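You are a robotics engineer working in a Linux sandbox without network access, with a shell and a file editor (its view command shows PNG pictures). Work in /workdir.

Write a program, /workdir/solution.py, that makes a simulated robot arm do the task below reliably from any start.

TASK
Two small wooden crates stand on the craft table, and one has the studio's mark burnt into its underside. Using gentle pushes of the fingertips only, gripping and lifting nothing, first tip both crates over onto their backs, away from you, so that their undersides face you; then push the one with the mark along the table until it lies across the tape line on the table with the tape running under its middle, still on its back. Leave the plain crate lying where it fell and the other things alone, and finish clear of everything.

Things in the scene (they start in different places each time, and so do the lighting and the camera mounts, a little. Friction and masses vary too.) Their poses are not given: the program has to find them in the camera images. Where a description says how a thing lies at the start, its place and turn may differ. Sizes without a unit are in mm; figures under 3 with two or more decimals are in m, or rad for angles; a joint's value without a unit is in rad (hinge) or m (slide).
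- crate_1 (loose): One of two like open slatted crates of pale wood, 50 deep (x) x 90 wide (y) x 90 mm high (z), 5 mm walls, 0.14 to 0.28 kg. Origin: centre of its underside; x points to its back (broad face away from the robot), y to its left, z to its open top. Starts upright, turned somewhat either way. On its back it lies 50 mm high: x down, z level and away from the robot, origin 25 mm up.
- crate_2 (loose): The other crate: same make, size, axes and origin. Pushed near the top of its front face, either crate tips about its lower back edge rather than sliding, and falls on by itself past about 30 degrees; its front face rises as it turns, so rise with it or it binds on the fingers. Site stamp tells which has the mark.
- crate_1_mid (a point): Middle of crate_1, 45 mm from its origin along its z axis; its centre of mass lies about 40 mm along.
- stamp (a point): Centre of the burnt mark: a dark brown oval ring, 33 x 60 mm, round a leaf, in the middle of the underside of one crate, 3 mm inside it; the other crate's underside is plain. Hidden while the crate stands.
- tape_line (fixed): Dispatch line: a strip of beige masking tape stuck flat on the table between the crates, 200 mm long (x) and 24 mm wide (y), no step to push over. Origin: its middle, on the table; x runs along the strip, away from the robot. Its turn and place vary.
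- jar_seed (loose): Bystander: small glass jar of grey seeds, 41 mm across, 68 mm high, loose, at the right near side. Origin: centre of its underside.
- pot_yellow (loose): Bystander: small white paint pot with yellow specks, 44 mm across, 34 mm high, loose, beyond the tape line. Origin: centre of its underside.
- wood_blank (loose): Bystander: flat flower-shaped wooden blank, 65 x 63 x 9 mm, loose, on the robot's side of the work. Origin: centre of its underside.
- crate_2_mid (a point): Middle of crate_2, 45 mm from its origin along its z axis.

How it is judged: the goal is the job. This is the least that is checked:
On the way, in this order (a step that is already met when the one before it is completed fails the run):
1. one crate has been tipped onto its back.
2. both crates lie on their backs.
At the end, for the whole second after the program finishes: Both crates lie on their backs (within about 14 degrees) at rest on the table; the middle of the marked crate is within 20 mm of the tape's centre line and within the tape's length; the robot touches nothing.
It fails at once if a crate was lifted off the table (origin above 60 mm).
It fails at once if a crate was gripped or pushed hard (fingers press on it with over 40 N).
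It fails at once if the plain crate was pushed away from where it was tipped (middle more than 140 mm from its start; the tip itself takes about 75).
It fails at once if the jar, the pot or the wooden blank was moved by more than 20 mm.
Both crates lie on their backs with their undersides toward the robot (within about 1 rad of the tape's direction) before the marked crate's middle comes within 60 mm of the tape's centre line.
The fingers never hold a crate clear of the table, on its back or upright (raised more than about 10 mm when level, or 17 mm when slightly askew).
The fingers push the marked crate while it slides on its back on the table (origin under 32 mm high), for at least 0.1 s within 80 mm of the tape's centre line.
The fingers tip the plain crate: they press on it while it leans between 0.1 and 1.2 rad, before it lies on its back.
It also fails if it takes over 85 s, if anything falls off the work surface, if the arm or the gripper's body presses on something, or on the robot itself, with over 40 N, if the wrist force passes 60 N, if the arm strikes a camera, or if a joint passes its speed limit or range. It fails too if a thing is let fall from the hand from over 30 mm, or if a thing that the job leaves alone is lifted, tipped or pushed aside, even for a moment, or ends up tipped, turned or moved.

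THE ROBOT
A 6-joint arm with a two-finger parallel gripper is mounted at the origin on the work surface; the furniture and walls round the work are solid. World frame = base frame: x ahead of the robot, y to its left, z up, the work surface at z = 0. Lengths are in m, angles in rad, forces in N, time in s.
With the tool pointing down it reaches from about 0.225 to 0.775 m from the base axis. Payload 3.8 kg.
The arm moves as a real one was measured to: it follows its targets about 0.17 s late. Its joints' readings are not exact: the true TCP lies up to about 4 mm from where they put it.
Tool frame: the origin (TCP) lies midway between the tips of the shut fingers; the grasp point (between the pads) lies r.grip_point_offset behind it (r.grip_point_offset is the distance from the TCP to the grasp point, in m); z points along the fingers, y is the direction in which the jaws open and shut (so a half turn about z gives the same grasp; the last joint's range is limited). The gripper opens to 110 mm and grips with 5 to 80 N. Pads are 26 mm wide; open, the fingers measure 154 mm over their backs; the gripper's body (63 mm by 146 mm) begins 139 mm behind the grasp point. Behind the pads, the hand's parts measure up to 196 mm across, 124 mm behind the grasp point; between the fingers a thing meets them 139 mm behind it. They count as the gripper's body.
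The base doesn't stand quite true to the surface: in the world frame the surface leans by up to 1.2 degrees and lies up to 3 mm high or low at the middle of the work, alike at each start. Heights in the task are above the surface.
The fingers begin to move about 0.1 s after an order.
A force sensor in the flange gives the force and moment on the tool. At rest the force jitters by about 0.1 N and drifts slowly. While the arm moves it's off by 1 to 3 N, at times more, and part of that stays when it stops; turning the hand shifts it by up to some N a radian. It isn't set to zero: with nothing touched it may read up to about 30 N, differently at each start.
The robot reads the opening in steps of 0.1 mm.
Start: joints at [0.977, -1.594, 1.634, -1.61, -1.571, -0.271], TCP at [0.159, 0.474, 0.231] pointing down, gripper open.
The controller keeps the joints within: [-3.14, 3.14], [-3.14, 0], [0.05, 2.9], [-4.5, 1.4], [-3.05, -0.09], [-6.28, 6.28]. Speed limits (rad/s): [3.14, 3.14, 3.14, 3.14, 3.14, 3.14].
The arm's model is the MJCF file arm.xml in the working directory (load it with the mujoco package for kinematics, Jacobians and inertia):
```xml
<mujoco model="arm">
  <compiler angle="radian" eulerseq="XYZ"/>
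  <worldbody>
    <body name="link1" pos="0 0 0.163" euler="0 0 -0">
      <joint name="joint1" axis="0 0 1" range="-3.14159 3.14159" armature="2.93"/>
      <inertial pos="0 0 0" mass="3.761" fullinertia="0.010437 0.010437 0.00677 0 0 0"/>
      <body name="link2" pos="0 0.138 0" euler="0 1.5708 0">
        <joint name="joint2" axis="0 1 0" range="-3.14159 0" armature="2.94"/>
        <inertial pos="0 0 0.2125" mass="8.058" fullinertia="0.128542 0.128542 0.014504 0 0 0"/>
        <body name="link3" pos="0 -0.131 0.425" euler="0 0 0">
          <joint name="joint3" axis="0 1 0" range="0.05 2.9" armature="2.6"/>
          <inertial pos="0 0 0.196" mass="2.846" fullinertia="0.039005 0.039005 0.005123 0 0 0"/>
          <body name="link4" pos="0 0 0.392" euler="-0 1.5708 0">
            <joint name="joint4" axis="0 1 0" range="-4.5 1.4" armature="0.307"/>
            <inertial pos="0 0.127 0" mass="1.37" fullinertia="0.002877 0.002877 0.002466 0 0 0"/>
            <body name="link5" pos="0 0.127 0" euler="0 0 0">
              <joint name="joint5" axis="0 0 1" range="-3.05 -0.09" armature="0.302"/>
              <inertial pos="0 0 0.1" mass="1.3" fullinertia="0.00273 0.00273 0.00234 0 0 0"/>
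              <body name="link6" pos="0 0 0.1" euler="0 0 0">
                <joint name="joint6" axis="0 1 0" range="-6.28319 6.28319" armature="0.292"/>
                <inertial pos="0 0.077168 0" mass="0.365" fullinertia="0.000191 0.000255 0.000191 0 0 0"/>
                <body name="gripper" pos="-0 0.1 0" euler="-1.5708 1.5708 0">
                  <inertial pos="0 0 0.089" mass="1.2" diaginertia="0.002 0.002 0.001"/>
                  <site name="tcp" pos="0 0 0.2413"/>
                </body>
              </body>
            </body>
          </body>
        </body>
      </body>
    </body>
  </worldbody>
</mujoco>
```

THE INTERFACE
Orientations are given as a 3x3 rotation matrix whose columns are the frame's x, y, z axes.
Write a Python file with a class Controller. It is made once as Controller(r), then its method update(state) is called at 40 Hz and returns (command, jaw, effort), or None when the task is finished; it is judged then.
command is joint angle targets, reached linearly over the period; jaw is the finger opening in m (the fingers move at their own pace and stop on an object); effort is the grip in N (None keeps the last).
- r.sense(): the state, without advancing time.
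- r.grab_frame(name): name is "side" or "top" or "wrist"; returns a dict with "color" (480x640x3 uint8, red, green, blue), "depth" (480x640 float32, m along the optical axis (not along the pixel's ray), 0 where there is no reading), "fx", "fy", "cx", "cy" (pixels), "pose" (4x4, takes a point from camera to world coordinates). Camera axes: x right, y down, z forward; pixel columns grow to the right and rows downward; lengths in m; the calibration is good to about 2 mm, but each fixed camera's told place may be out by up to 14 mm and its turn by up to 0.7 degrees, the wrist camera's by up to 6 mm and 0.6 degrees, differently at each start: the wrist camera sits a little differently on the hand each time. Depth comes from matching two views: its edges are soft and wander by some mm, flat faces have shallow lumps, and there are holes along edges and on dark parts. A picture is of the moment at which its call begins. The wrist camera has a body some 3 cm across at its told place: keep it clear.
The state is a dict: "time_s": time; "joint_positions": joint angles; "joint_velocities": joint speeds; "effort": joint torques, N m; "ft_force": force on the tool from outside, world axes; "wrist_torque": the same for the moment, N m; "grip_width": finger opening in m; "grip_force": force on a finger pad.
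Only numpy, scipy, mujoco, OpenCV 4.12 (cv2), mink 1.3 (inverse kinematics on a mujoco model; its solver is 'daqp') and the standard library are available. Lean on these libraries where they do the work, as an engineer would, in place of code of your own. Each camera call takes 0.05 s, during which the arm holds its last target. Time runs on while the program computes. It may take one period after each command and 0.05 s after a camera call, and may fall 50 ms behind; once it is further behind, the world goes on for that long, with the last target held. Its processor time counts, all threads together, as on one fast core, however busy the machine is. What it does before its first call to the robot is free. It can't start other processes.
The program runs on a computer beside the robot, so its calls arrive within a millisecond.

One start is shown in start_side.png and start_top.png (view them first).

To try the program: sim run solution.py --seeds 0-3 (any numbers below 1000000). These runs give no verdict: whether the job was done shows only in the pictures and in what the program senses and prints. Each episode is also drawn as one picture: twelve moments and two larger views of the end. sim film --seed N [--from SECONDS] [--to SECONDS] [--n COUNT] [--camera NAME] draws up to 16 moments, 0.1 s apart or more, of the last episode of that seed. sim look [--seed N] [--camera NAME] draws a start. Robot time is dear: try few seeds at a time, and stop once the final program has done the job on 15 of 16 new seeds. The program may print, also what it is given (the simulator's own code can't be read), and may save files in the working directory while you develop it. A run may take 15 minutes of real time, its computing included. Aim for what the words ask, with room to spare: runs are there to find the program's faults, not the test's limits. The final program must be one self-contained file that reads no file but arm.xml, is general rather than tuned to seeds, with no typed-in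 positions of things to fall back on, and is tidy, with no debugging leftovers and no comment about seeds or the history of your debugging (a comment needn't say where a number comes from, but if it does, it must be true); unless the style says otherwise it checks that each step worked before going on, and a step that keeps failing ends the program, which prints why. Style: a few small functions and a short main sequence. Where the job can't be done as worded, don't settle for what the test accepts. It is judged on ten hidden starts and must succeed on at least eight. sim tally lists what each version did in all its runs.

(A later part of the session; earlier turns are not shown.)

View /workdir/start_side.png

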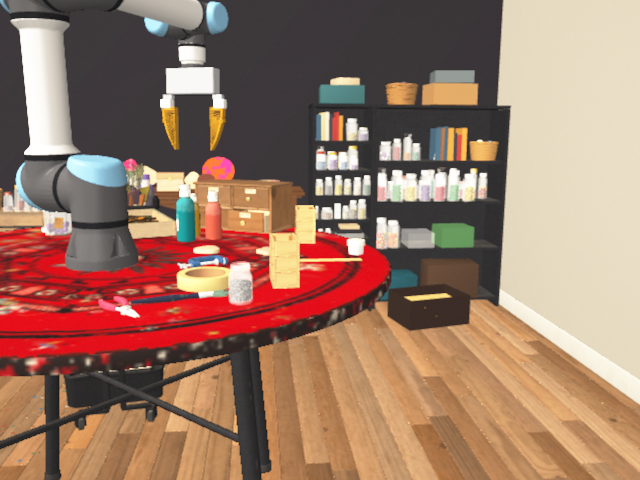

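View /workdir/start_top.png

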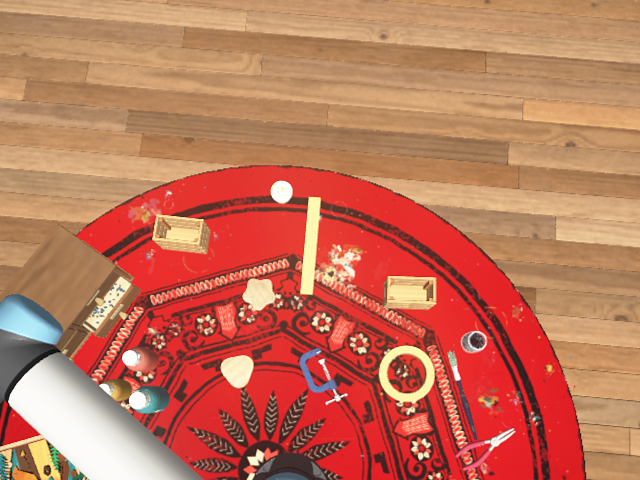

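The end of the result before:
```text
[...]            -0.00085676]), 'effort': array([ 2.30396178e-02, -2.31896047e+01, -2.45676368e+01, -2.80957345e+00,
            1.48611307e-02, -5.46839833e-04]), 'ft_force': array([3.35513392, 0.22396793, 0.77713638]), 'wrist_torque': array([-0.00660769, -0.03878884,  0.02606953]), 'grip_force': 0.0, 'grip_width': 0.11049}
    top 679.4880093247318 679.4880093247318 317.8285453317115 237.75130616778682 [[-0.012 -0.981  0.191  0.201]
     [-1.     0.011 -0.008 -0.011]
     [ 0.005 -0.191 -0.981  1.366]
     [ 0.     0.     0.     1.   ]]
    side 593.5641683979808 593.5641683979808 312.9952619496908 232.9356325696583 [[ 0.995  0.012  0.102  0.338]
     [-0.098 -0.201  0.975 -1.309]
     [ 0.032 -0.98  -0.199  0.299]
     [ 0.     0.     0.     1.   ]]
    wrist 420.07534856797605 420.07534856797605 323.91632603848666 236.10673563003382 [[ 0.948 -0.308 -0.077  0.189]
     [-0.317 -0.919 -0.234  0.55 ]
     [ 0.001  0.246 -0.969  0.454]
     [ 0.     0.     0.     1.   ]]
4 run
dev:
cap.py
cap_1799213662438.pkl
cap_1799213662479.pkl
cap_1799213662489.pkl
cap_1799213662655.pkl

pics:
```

```bash
cd /workdir; cat > dev/ortho.py <<'E'
import numpy as np, pickle, glob, cv2
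def cloud(f):
    v,u=np.mgrid[:480,:640]; d=f['depth']
    P=np.stack([(u-f['cx'])/f['fx']*d,(v-f['cy'])/f['fy']*d,d],-1)
    return P@f['pose'][:3,:3].T+f['pose'][:3,3]
def ortho(f,img,z=0,res=0.0015):
    X,Y=np.meshgrid(np.arange(0.9,0.1,-res),np.arange(0.55,-0.55,-res),indexing='ij')
    P=(np.stack([X,Y,X*0+z],-1)-f['pose'][:3,3])@f['pose'][:3,:3]
    return cv2.remap(img,(P[...,0]/P[...,2]*f['fx']+f['cx']).astype('f4'),(P[...,1]/P[...,2]*f['fy']+f['cy']).astype('f4'),cv2.INTER_LINEAR)
if __name__=='__main__':
  rows=[]
  for p in sorted(glob.glob('dev/cap_*.pkl')):
    st,fr=pickle.load(open(p,'rb')); f=fr['top']
    z=cloud(f)[...,2]; h=cv2.applyColorMap(np.clip((z+0.02)/0.13*255,0,255).astype('u1'),cv2.COLORMAP_JET); h[f['depth']==0]=0
    a=ortho(f,f['color'][...,::-1].copy())
    for x in np.arange(.2,.9,.1): cv2.line(a,(0,int((0.9-x)/.0015)),(20,int((0.9-x)/.0015)),(255,255,255))
    rows.append(np.hstack([a,ortho(f,h)]))
  cv2.imwrite('dev/a.png',np.vstack(rows[:2]));cv2.imwrite('dev/b.png',np.vstack(rows[2:]))
  cv2.imwrite('dev/c.png',fr['wrist']['color'][...,::-1])
E
python dev/ortho.py
```

View /workdir/dev/a.png

View /workdir/dev/b.png

View /workdir/dev/c.png

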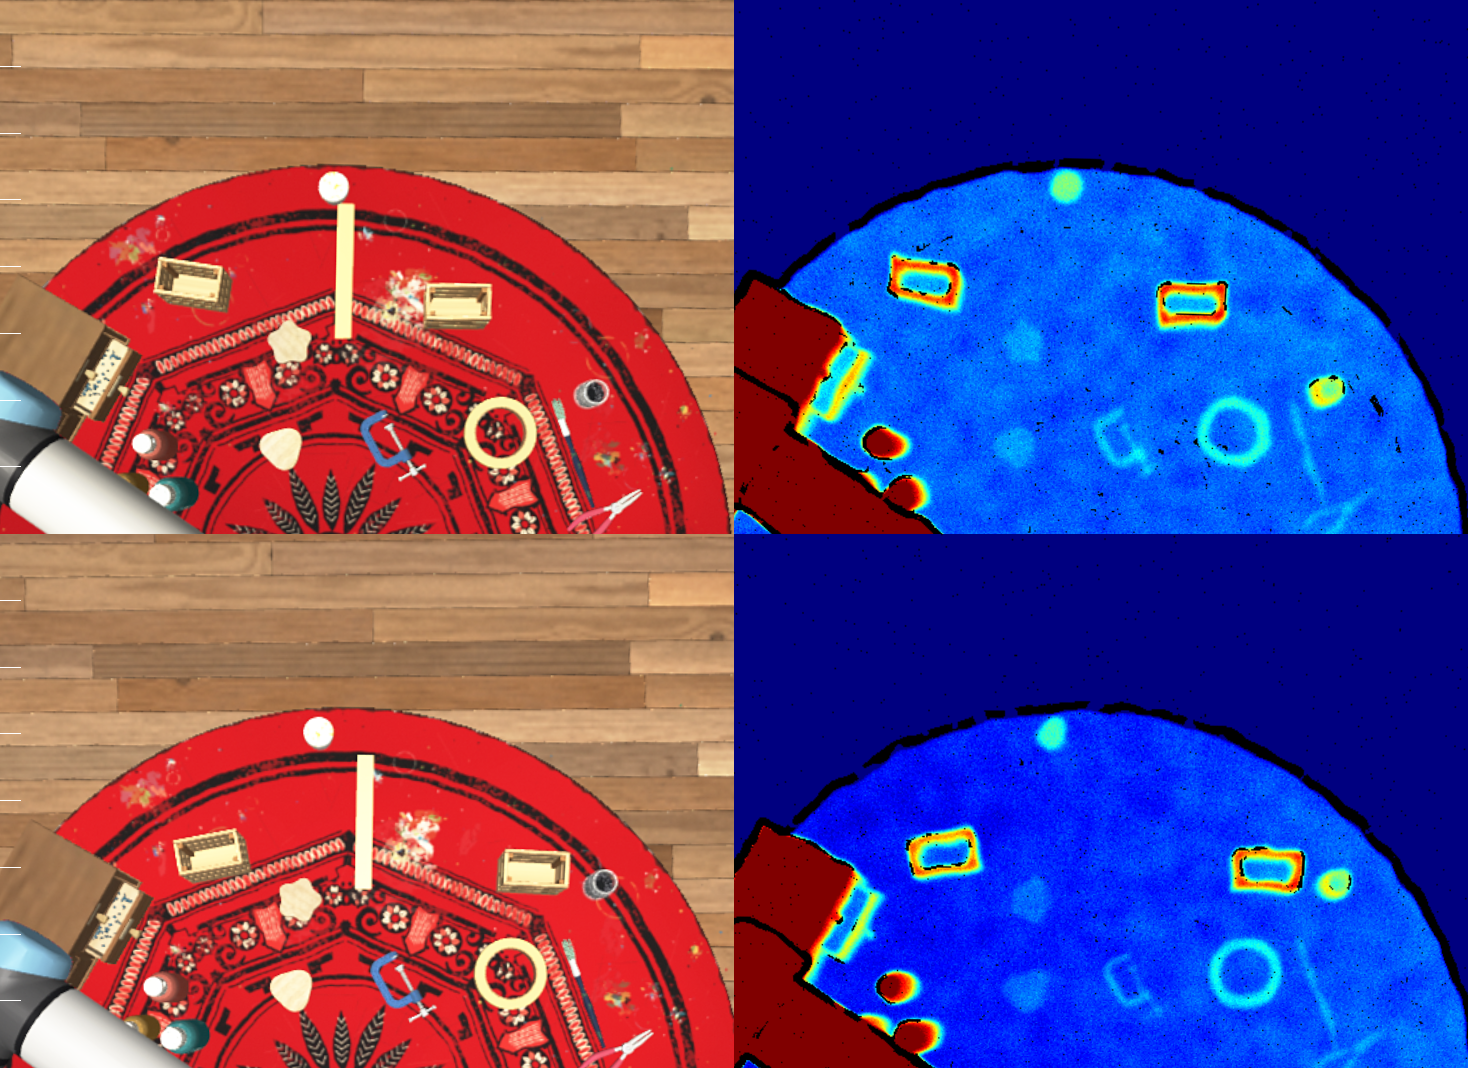

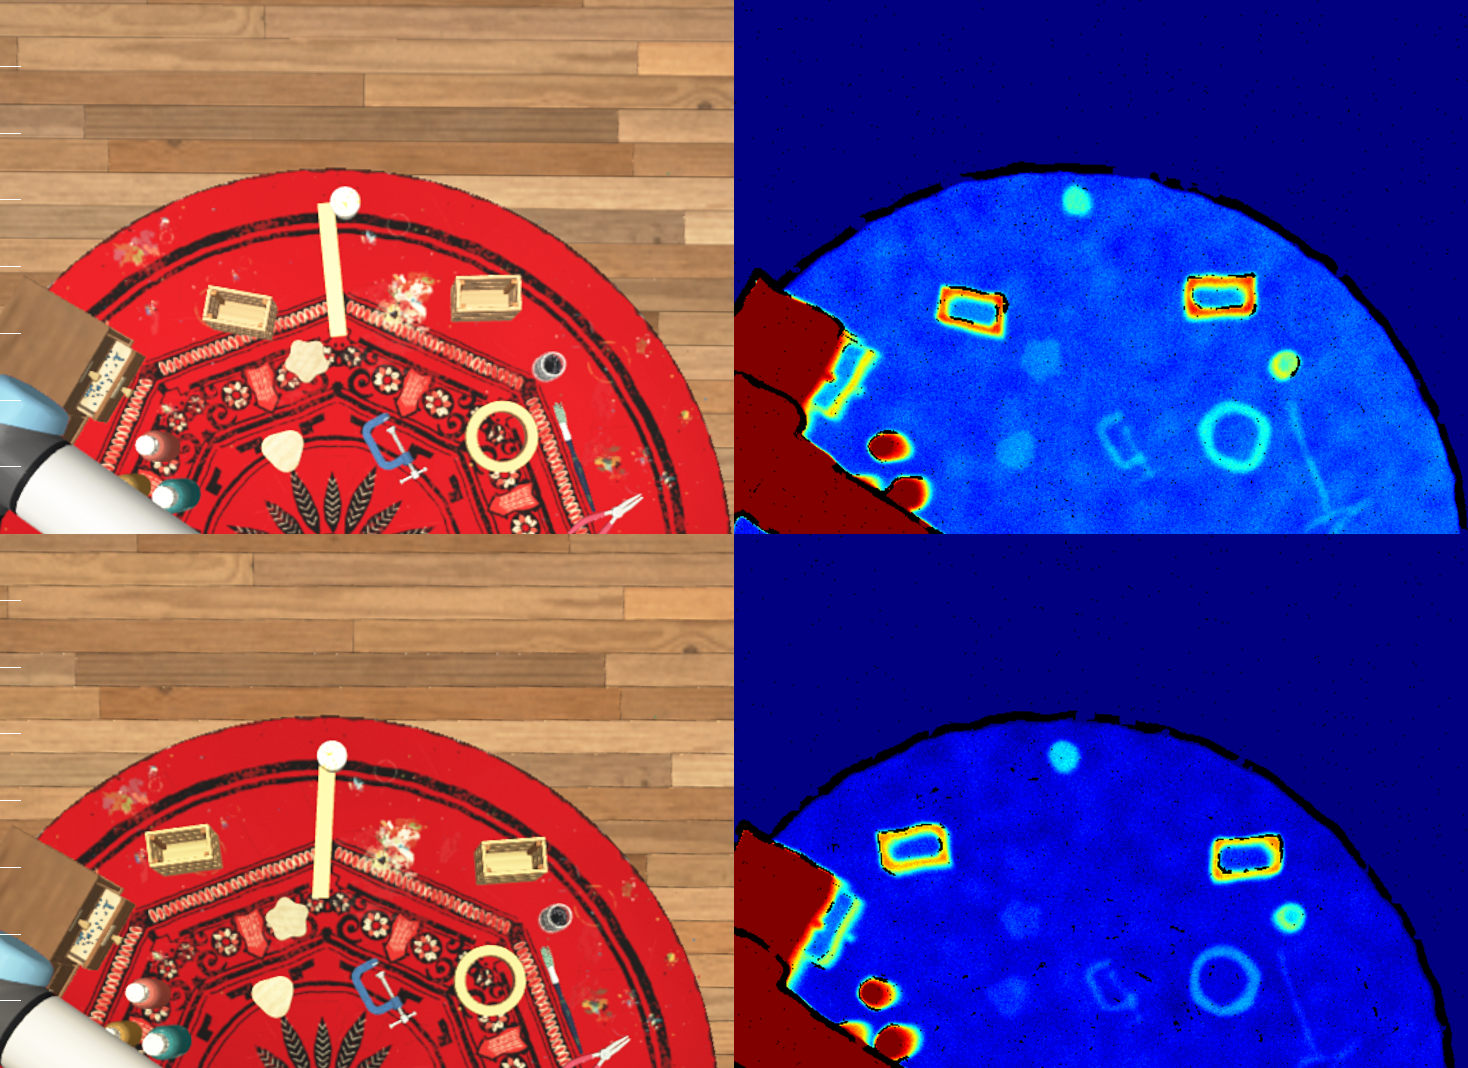

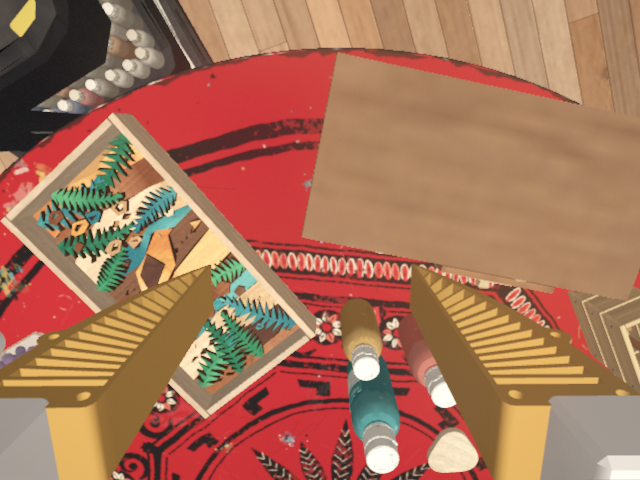

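```bash
cd /workdir; cat > dev/cap2.py <<'E'
import numpy as np, pickle, time, mujoco, mink, cv2
from scipy.spatial.transform import Rotation as Rot
M=mujoco.MjModel.from_xml_path('arm.xml'); C=mink.Configuration(M)
T=mink.FrameTask('tcp','site',1.,1.,lm_damping=1e-3)
def fk(q):
    C.update(q); return C.get_transform_frame_to_world('tcp','site').as_matrix()
def ik(p,R,q):
    C.update(q); T.set_target(mink.SE3.from_rotation_and_translation(mink.SO3.from_matrix(R),np.array(p)))
    for i in range(60):
        v=mink.solve_ik(C,[T],1.,'daqp',1e-6); C.integrate_inplace(v*min(1,.3/max(1e-9,abs(v).max())),1.)
    return C.q.copy()
class Controller:
    def __init__(s,r):
        s.r=r; s.g=s.run(); s.jaw=.11
    def go(s,p,yaw):
        R=Rot.from_euler('z',yaw-s.yaw0).as_matrix()@s.R0
        q1=ik(p,R,s.q); n=int(40*max(1,abs(q1-s.q).max()/1.0)); q0=s.q
        for i in range(1,n+1):
            t=i/n; s.q=q0+(q1-q0)*t*t*(3-2*t); yield
        for i in range(20): yield
    def run(s):
        s.q=s.st['joint_positions'].copy(); T0=fk(s.q); s.R0=T0[:3,:3]
        f=s.r.grab_frame('wrist'); cam=np.linalg.inv(T0)@f['pose']; print(np.round(T0,3),np.round(cam,4))
        o=f['pose'][:3,3]-T0[:3,3]; s.yaw0=np.arctan2(o[1],o[0])
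        out=[s.r.grab_frame('top')]
        for p,yaw in [((.37,.22,.22),0),((.45,.14,.16),1.57),((.52,.21,.16),3.14),((.56,0,.16),3.14),((.52,-.21,.16),3.14),((.45,-.29,.16),1.57)]:
            yield from s.go(p,yaw); out.append(s.r.grab_frame('wrist')); print(np.round(s.q,2), np.round(s.st['joint_positions']-s.q,4))
        out.append(s.r.grab_frame('side'))
        s.jaw=.04
        yield from s.go((.45,-.29,.16),3.14); out.append(s.r.grab_frame('wrist'));out.append(s.r.grab_frame('side'))
        pickle.dump(out,open('/workdir/dev/w_%d.pkl'%(time.time()*1000),'wb'))
    def update(s,st):
        s.st=st
        try: next(s.g)
        except StopIteration: return None
        return s.q,s.jaw,10
E
sim run dev/cap2.py --seeds 4-5; cat > dev/v.py <<'E'
import sys; sys.path.insert(0,'dev')
from ortho import *
p=sorted(glob.glob('dev/w_*.pkl'))[0]; o=pickle.load(open(p,'rb'))
def hm(f):
    z=cloud(f)[...,2]; h=cv2.applyColorMap(np.clip((z+0.02)/0.2*255,0,255).astype('u1'),cv2.COLORMAP_JET); h[f['depth']==0]=0; return h
cv2.imwrite('dev/a.png',np.vstack([np.hstack([o[i]['color'][...,::-1] for i in (1,4,5)]),np.hstack([hm(o[i]) for i in (1,4,5)])]))
cv2.imwrite('dev/b.png',np.hstack([cv2.resize(o[7]['color'][:320,250:490,::-1],None,fx=2.5,fy=2.5),cv2.resize(o[9]['color'][:320,250:490,::-1],None,fx=2.5,fy=2.5)]))
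E
python dev/v.py
```

View /workdir/dev/a.png

View /workdir/dev/b.png

```text
seed 4: ran (14.45 s)
  peaks (forces smoothed over 0.04 s; joint_speed as a share of its limit): {'wrist_N': 2.14, 'joint_speed': 0.47}
  printed:
    [[-0.317 -0.948 -0.     0.159]
     [-0.948  0.317 -0.     0.474]
     [ 0.     0.    -1.     0.231]
     [ 0.     0.     0.     1.   ]] [[ 2.000e-04  9.692e-01  2.462e-01 -8.190e-02]
     [-1.000e+00  5.000e-04 -1.100e-03 -4.500e-03]
     [-1.200e-03 -2.462e-01  9.692e-01 -2.224e-01]
     [ 0.000e+00  0.000e+00  0.000e+00  1.000e+00]]
    [ 0.22 -1.77  1.81 -1.62 -1.57  0.16] [ 0.0001  0.     -0.0001  0.      0.     -0.0001]
    [ 0.01 -1.64  1.86 -1.79 -1.57 -1.61] [ 0.      0.     -0.      0.     -0.      0.0002]
    [ 0.14 -1.43  1.64 -1.78 -1.57 -3.05] [-0.     -0.      0.     -0.      0.      0.0002]
    [-0.24 -1.43  1.64 -1.78 -1.57 -3.44] [ 0.0001 -0.     -0.      0.     -0.      0.0001]
    [-0.63 -1.43  1.64 -1.78 -1.57 -3.82] [ 0.0001 -0.      0.     -0.      0.      0.0001]
    [-0.83 -1.49  1.71 -1.79 -1.57 -2.45] [-0.      0.     -0.     -0.     -0.     -0.0002]
seed 5: ran (14.45 s)
  peaks (forces smoothed over 0.04 s; joint_speed as a share of its limit): {'wrist_N': 2.14, 'joint_speed': 0.47}
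  printed:
    [[-0.317 -0.948  0.     0.159]
     [-0.948  0.317  0.     0.474]
     [-0.     0.    -1.     0.231]
     [ 0.     0.     0.     1.   ]] [[ 3.000e-04  9.692e-01  2.463e-01 -8.190e-02]
     [-1.000e+00  5.000e-04 -1.100e-03 -4.500e-03]
     [-1.200e-03 -2.463e-01  9.692e-01 -2.224e-01]
     [ 0.000e+00  0.000e+00  0.000e+00  1.000e+00]]
    [ 0.22 -1.77  1.81 -1.62 -1.57  0.16] [ 0.0002  0.0001 -0.      0.     -0.     -0.0001]
    [ 0.01 -1.64  1.86 -1.79 -1.57 -1.61] [ 0.      0.     -0.      0.     -0.      0.0002]
    [ 0.14 -1.43  1.64 -1.78 -1.57 -3.05] [-0.     -0.      0.     -0.     -0.      0.0002]
    [-0.24 -1.43  1.64 -1.78 -1.57 -3.44] [ 0.0001  0.     -0.      0.     -0.      0.0001]
    [-0.63 -1.43  1.64 -1.78 -1.57 -3.82] [ 0.0001  0.      0.     -0.      0.      0.0001]
    [-0.83 -1.49  1.71 -1.79 -1.57 -2.45] [ 0.      0.     -0.     -0.     -0.     -0.0002]
seed 4 drawn, picture: /workdir/pics/film_6_4.png
seed 5 drawn, picture: /workdir/pics/film_6_5.png
2 run
```

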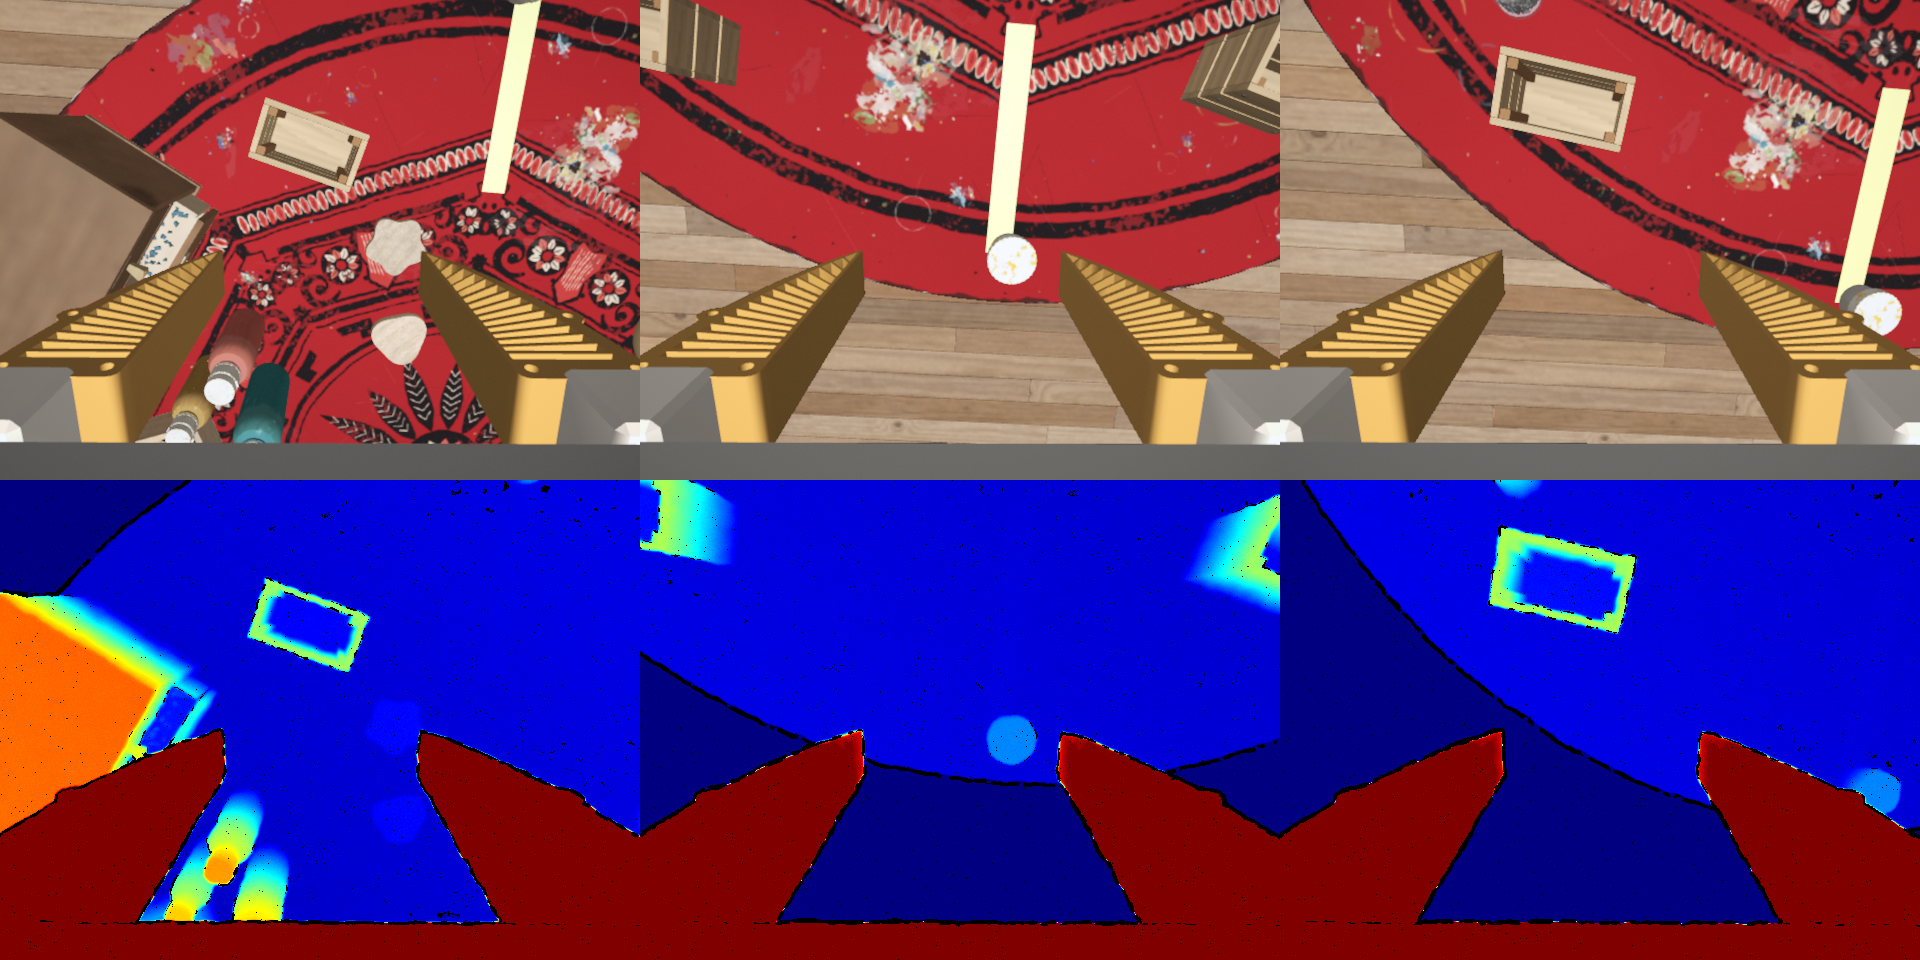

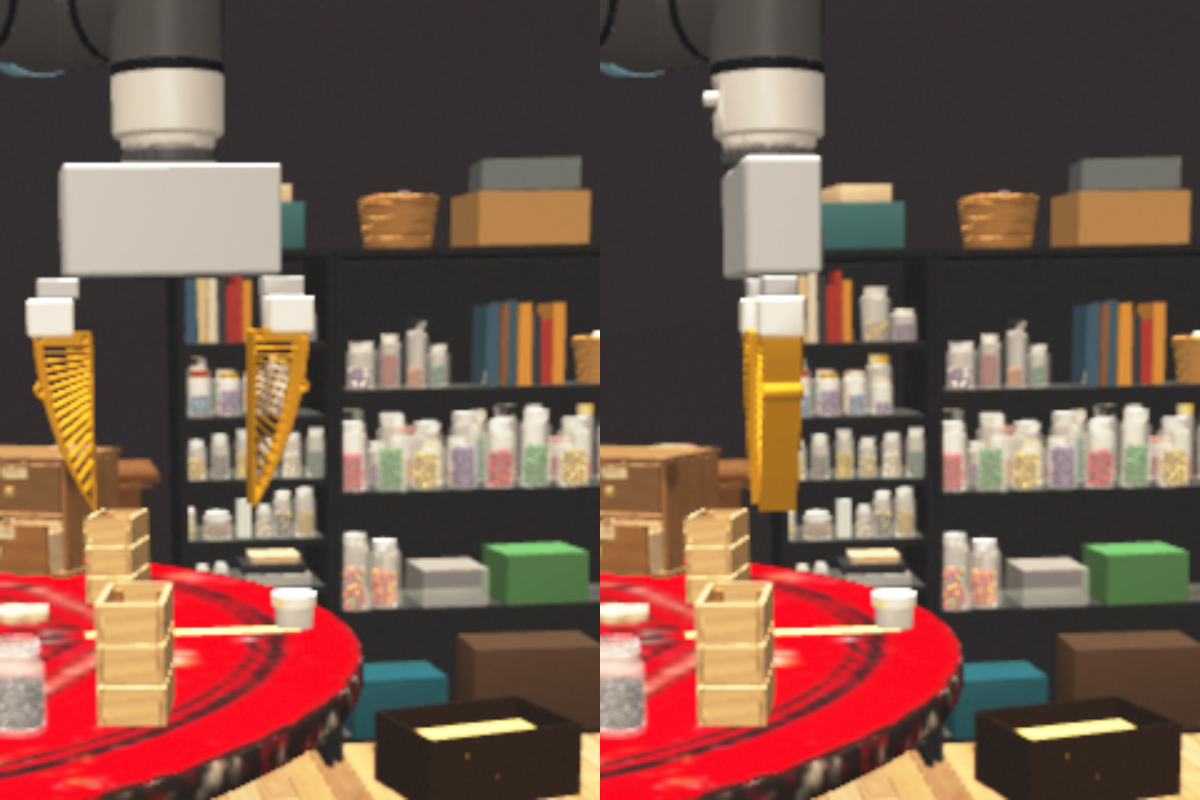

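```bash
cd /workdir; cat > dev/e.py <<'E'
import sys; sys.path.insert(0,'dev')
from ortho import *
from scipy import ndimage
np.set_printoptions(precision=4,suppress=True)
for p in sorted(glob.glob('dev/w_*.pkl')):
  o=pickle.load(open(p,'rb'))
  for i in (0,1,2,3,4,5,6,8):
    f=o[i]; P=cloud(f); ok=f['depth']>0
    c=f['color'].astype(int); red=ok&(c[...,0]>2*c[...,1])&(c[...,0]>100)&(abs(P[...,2])<.04)
    A=np.c_[P[red][:,:2]-[.45,0],np.ones(red.sum())]; w=np.linalg.lstsq(A,P[red][:,2],rcond=None)[0]
    h=P[...,2]-((P[...,:2]-[.45,0])@w[:2]+w[2])
    print(i,'plane',w,'sd',h[red].std().round(4))
    m=ok&(h>(.075 if i else .05))&(h<.11)
    L,n=ndimage.label(ndimage.binary_dilation(m,iterations=2))
    for k in range(1,n+1):
        s=(L==k)&m
        if s.sum()<200: continue
        (x,y),(a,b),t=cv2.minAreaRect(P[s][:,:2].astype('f4'))
        if .03<min(a,b)<.08 and .07<max(a,b)<.12: print('     ',np.array([x,y,a,b]),round(t,1),s.sum(),np.percentile(h[s],[50,90]))
    if i==1:
        s=ok&(h>.12)&(h<.19)&(P[...,1]>.3)&(P[...,0]>.25); print('chest',np.median(h[s]), cv2.boxPoints(cv2.minAreaRect(P[s&(h<.16)][:,:2].astype('f4'))))
E
python dev/e.py
```

```text
0 plane [-0.0017 -0.0035 -0.0056] sd 0.0046
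      [ 0.423  -0.2434  0.1003  0.0613] 79.0 758 [0.0697 0.0792]
      [0.4352 0.2358 0.1004 0.057 ] 73.2 748 [0.0692 0.0799]
1 plane [ 0.0047 -0.0068 -0.001 ] sd 0.0024
      [0.4373 0.2327 0.0923 0.0515] 74.1 2091 [0.0872 0.0899]
chest 0.13927922467522638 [[0.2511 0.3125]
 [0.437  0.2975]
 [0.45   0.4586]
 [0.2641 0.4736]]
2 plane [ 0.0084 -0.008  -0.0013] sd 0.0023
      [0.4365 0.2401 0.0941 0.0521] 74.0 3681 [0.0879 0.0902]
3 plane [ 0.0069 -0.0042 -0.0025] sd 0.002
      [0.396  0.3918 0.1014 0.0354] 37.9 3769 [0.0917 0.1061]
      [0.4293 0.2401 0.0935 0.052 ] 73.8 3447 [0.0879 0.0902]
4 plane [ 0.0072 -0.0071 -0.0023] sd 0.0016
5 plane [ 0.0062 -0.0089 -0.0025] sd 0.0018
      [ 0.4201 -0.2402  0.0937  0.052 ] 80.8 3677 [0.0881 0.0904]
6 plane [ 0.0053 -0.0126 -0.0034] sd 0.0026
      [ 0.427  -0.2401  0.094   0.0522] 80.6 3187 [0.0876 0.0901]
8 plane [ 0.0056 -0.01   -0.0026] sd 0.0019
      [ 0.4224 -0.238   0.0956  0.0534] 81.0 3477 [0.0876 0.0901]
0 plane [-0.0047 -0.002  -0.0195] sd 0.0044
      [ 0.436  -0.1551  0.0967  0.0617] 76.6 676 [0.0706 0.0806]
      [0.4574 0.3055 0.1034 0.0566] 85.5 789 [0.0707 0.0816]
1 plane [ 0.0012 -0.0038 -0.0022] sd 0.0024
      [0.4631 0.2949 0.094  0.051 ] 87.6 2462 [0.087  0.0896]
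      [0.1718 0.3352 0.0362 0.0976] 63.7 1164 [0.0883 0.1054]
chest 0.1387240111499733 [[0.2437 0.3045]
 [0.4317 0.2915]
 [0.4434 0.462 ]
 [0.2554 0.4749]]
2 plane [ 0.0052 -0.0107 -0.0015] sd 0.0025
3 plane [ 0.0111 -0.0065 -0.0029] sd 0.0018
      [0.3992 0.3903 0.1074 0.039 ] 37.8 3928 [0.0928 0.1066]
      [0.4626 0.2973 0.0962 0.0516] 87.6 3455 [0.0873 0.0898]
4 plane [ 0.0103 -0.0097 -0.0033] sd 0.0017
      [ 0.4438 -0.1625  0.1002  0.0516] 77.1 4976 [0.0867 0.0898]
5 plane [ 0.0102 -0.0111 -0.0039] sd 0.0019
      [ 0.4429 -0.1589  0.0943  0.0514] 77.1 3376 [0.0875 0.0899]
6 plane [ 0.0027 -0.0152 -0.0048] sd 0.0024
      [ 0.4429 -0.1619  0.089   0.0519] 77.2 2702 [0.0876 0.0899]
8 plane [ 0.0093 -0.0121 -0.0039] sd 0.0019
      [ 0.4434 -0.1572  0.0996  0.053 ] 76.2 3732 [0.0867 0.0897]
```

```bash
cd /workdir; for s in $(seq 100 139); do sim look --seed $s --camera top; done | tail -2; ls pics | head -5
```

```text
picture: /workdir/pics/look_39.png
picture: /workdir/pics/look_40.png
film_6_4.png
film_6_5.png
look_1.png
look_10.png
look_11.png
```

```bash
cd /workdir; cat > dev/m.py <<'E'
import cv2,numpy as np
ims=[cv2.imread(f'pics/look_{i}.png') for i in range(1,41)]
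print(ims[0].shape)
ims=[cv2.resize(i,(640,480))[140:380,70:550] for i in ims]
for k,n in ((0,'a'),(20,'b')): cv2.imwrite(f'dev/{n}.png',np.vstack([np.hstack(ims[k+r*4:k+r*4+4]) for r in range(5)]))
E
python dev/m.py
```

View /workdir/dev/a.png

View /workdir/dev/b.png

```text
(480, 640, 3)
```

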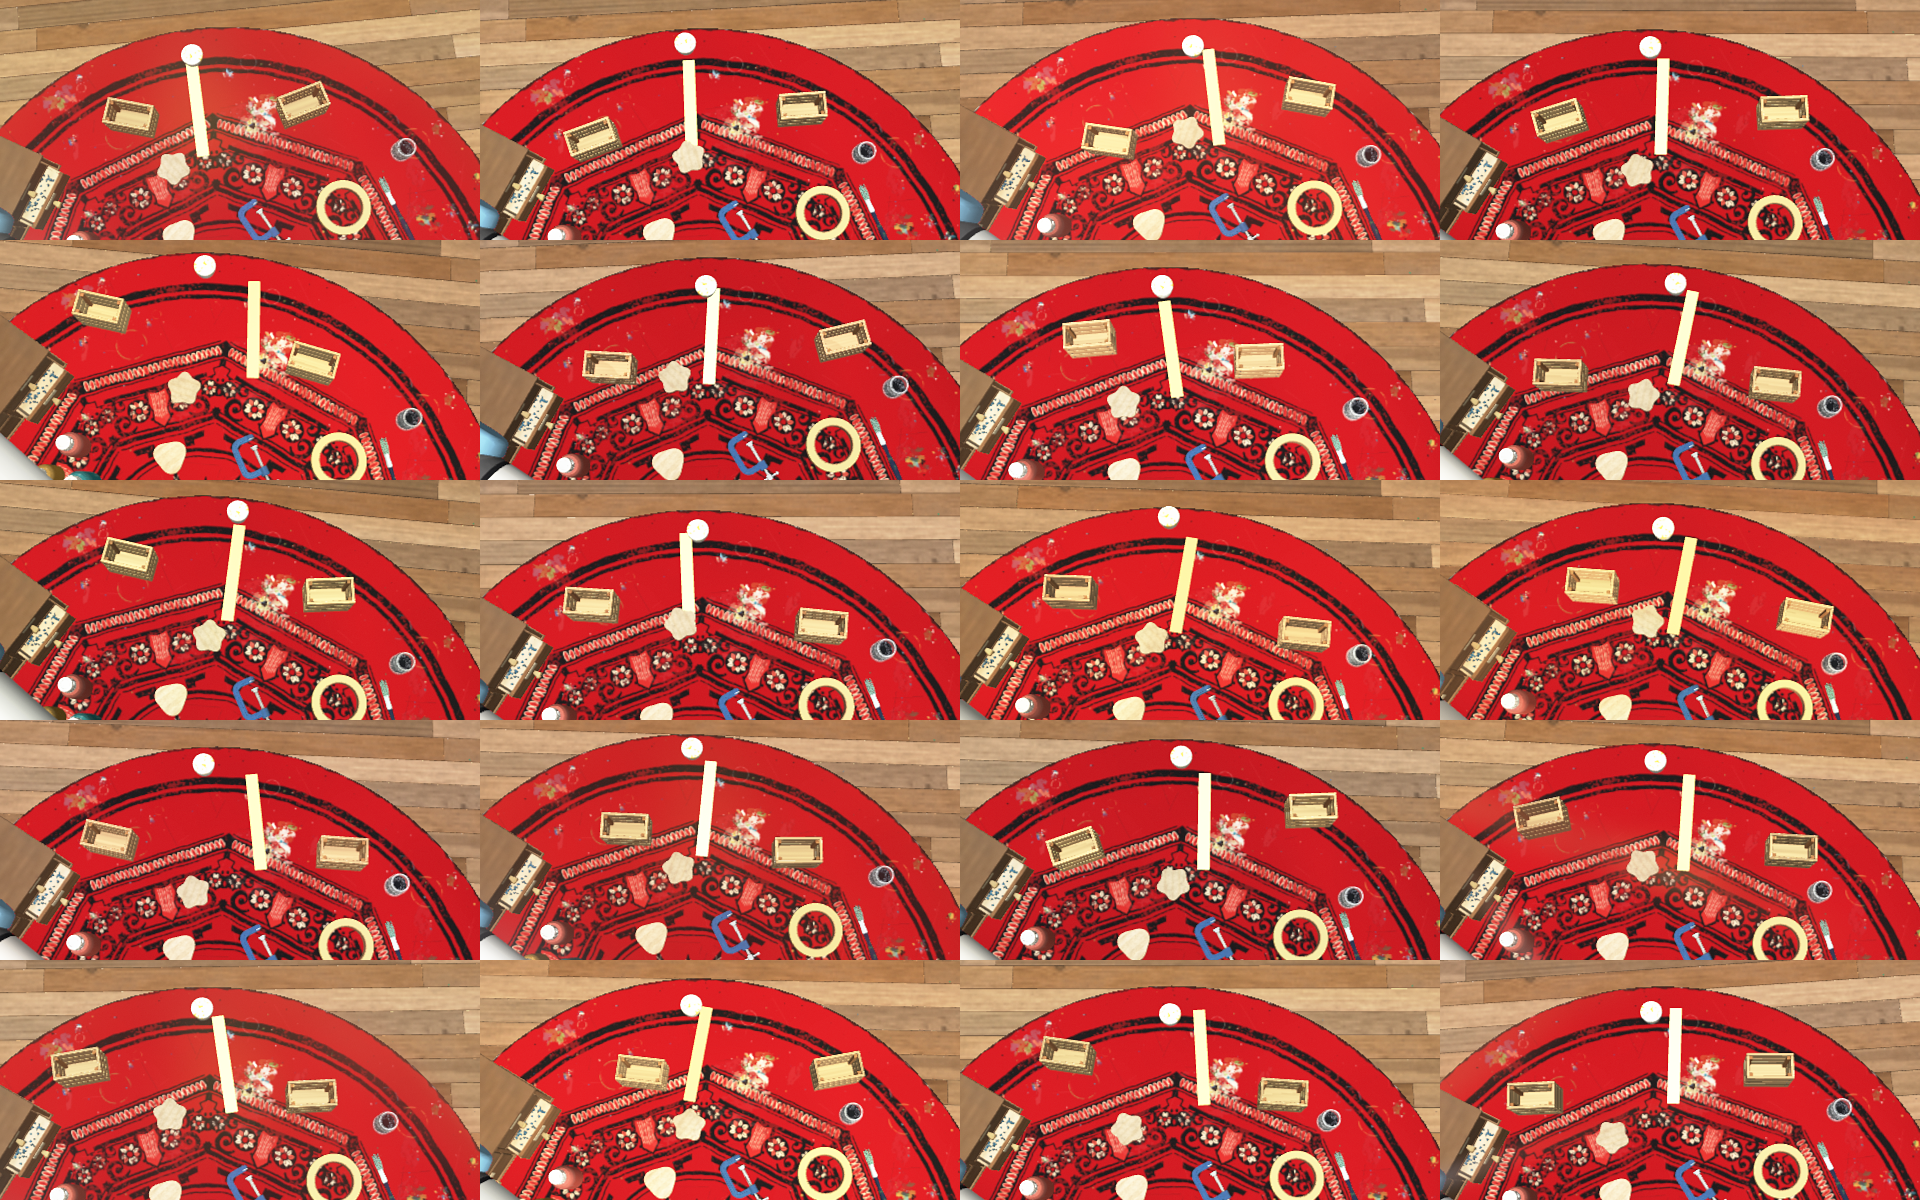

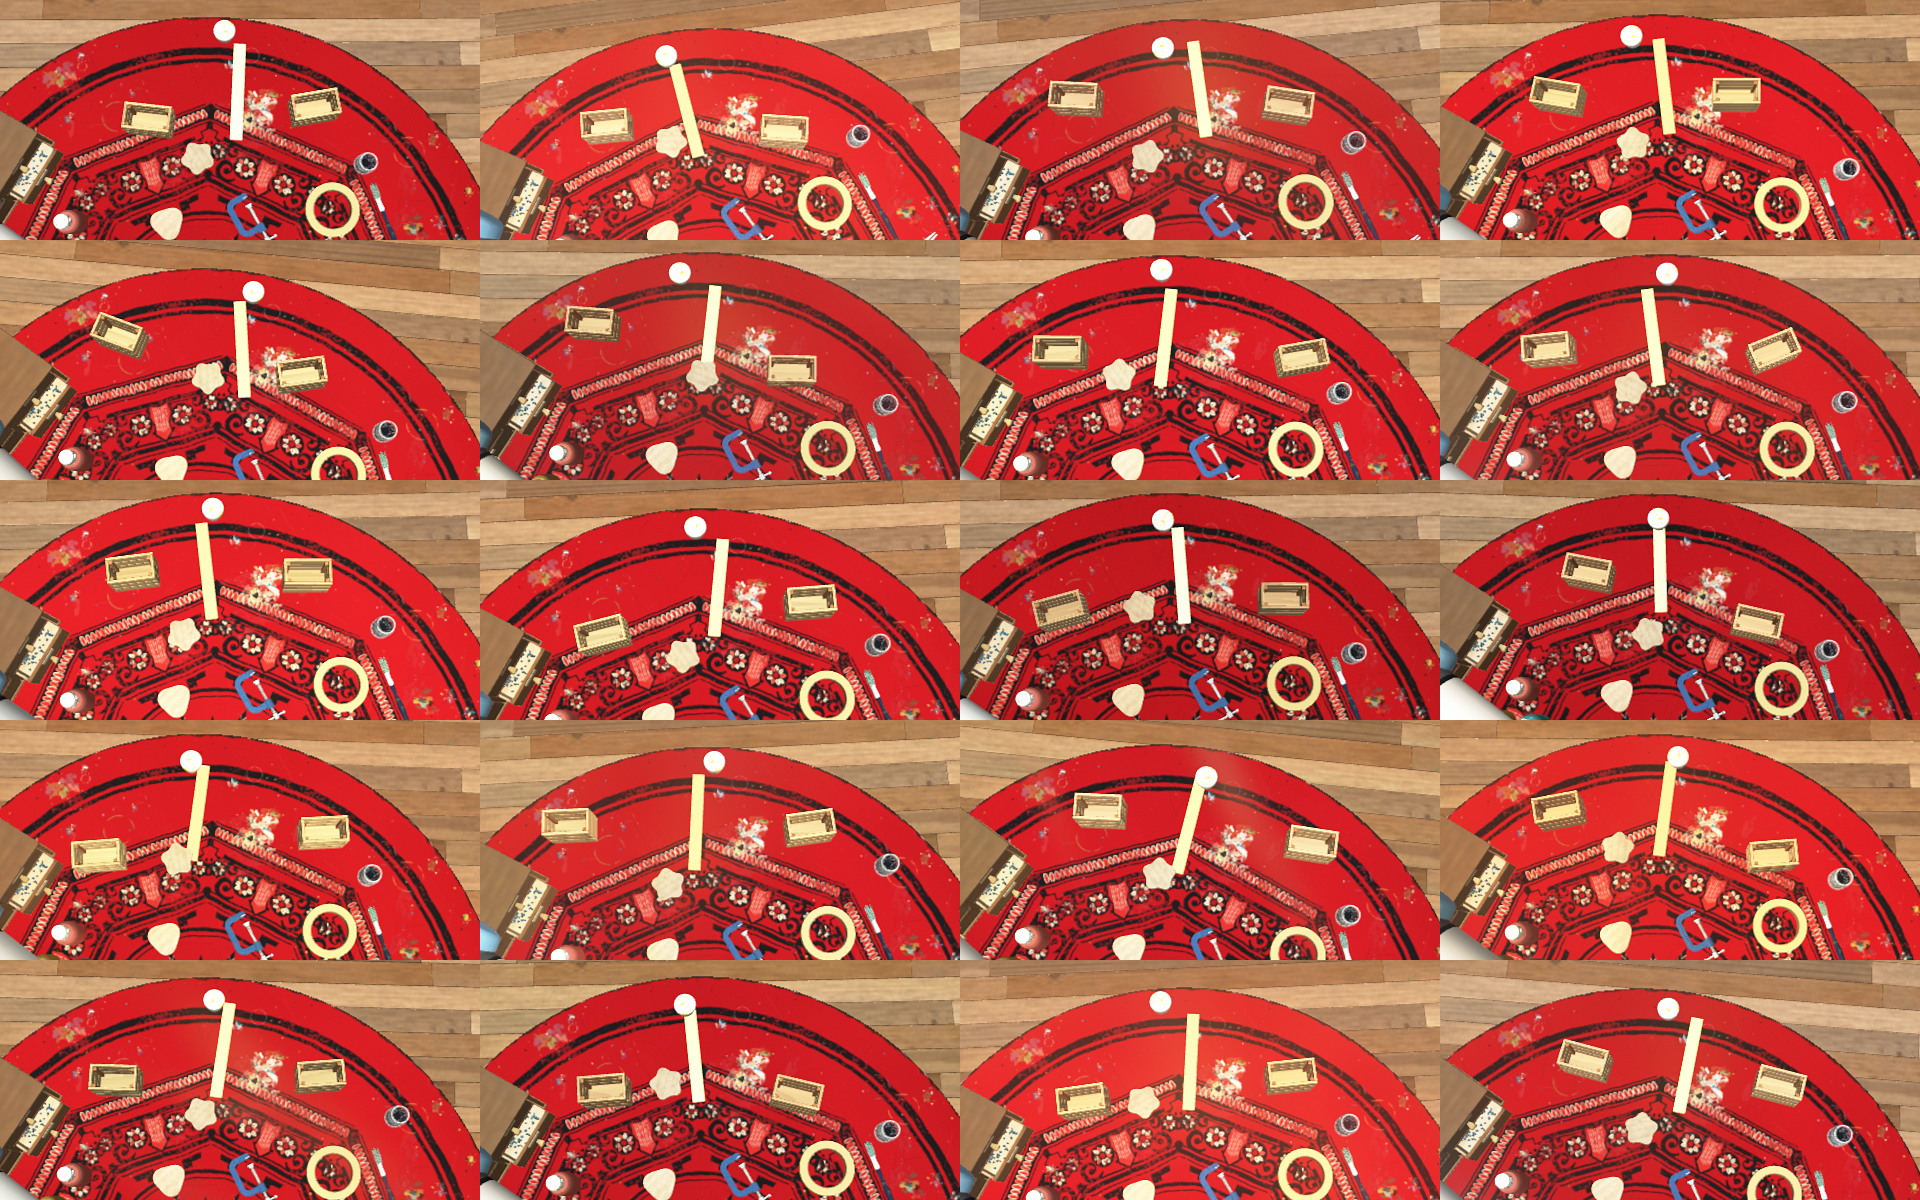

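```bash
cd /workdir; cat > dev/e2.py <<'E'
import sys; sys.path.insert(0,'dev')
from ortho import *
out=[]
for p in sorted(glob.glob('dev/w_*.pkl')):
    f=pickle.load(open(p,'rb'))[1]; P=cloud(f); ok=f['depth']>0
    c=f['color'].astype(int); red=ok&(c[...,0]>2*c[...,1])&(c[...,0]>100)&(abs(P[...,2])<.04)
    A=np.c_[P[red][:,:2],np.ones(red.sum())]; w=np.linalg.lstsq(A,P[red][:,2],rcond=None)[0]
    h=(P[...,2]-(P[...,:2]@w[:2]+w[2])).astype('f4'); hs=cv2.medianBlur(h,5)
    a=cv2.applyColorMap(np.clip((hs+0.005)/0.02*255,0,255).astype('u1'),cv2.COLORMAP_JET)
    G=np.zeros((480,640)); s=ok&(h<.18)&(h>0.005)
    i=((0.6-P[s][:,0])*1000).astype(int); j=((0.5-P[s][:,1])*1000).astype(int); k=(i>=0)&(i<480)&(j>=0)&(j<640)
    np.maximum.at(G,(i[k],j[k]),h[s][k]); b=cv2.applyColorMap((cv2.dilate(G,np.ones((2,2)))/.16*255).clip(0,255).astype('u1'),cv2.COLORMAP_JET)
    b[::50]=128;b[:,::50]=128
    out.append(np.hstack([a,b]))
cv2.imwrite('dev/a.png',np.vstack(out))
E
python dev/e2.py
```

View /workdir/dev/a.png

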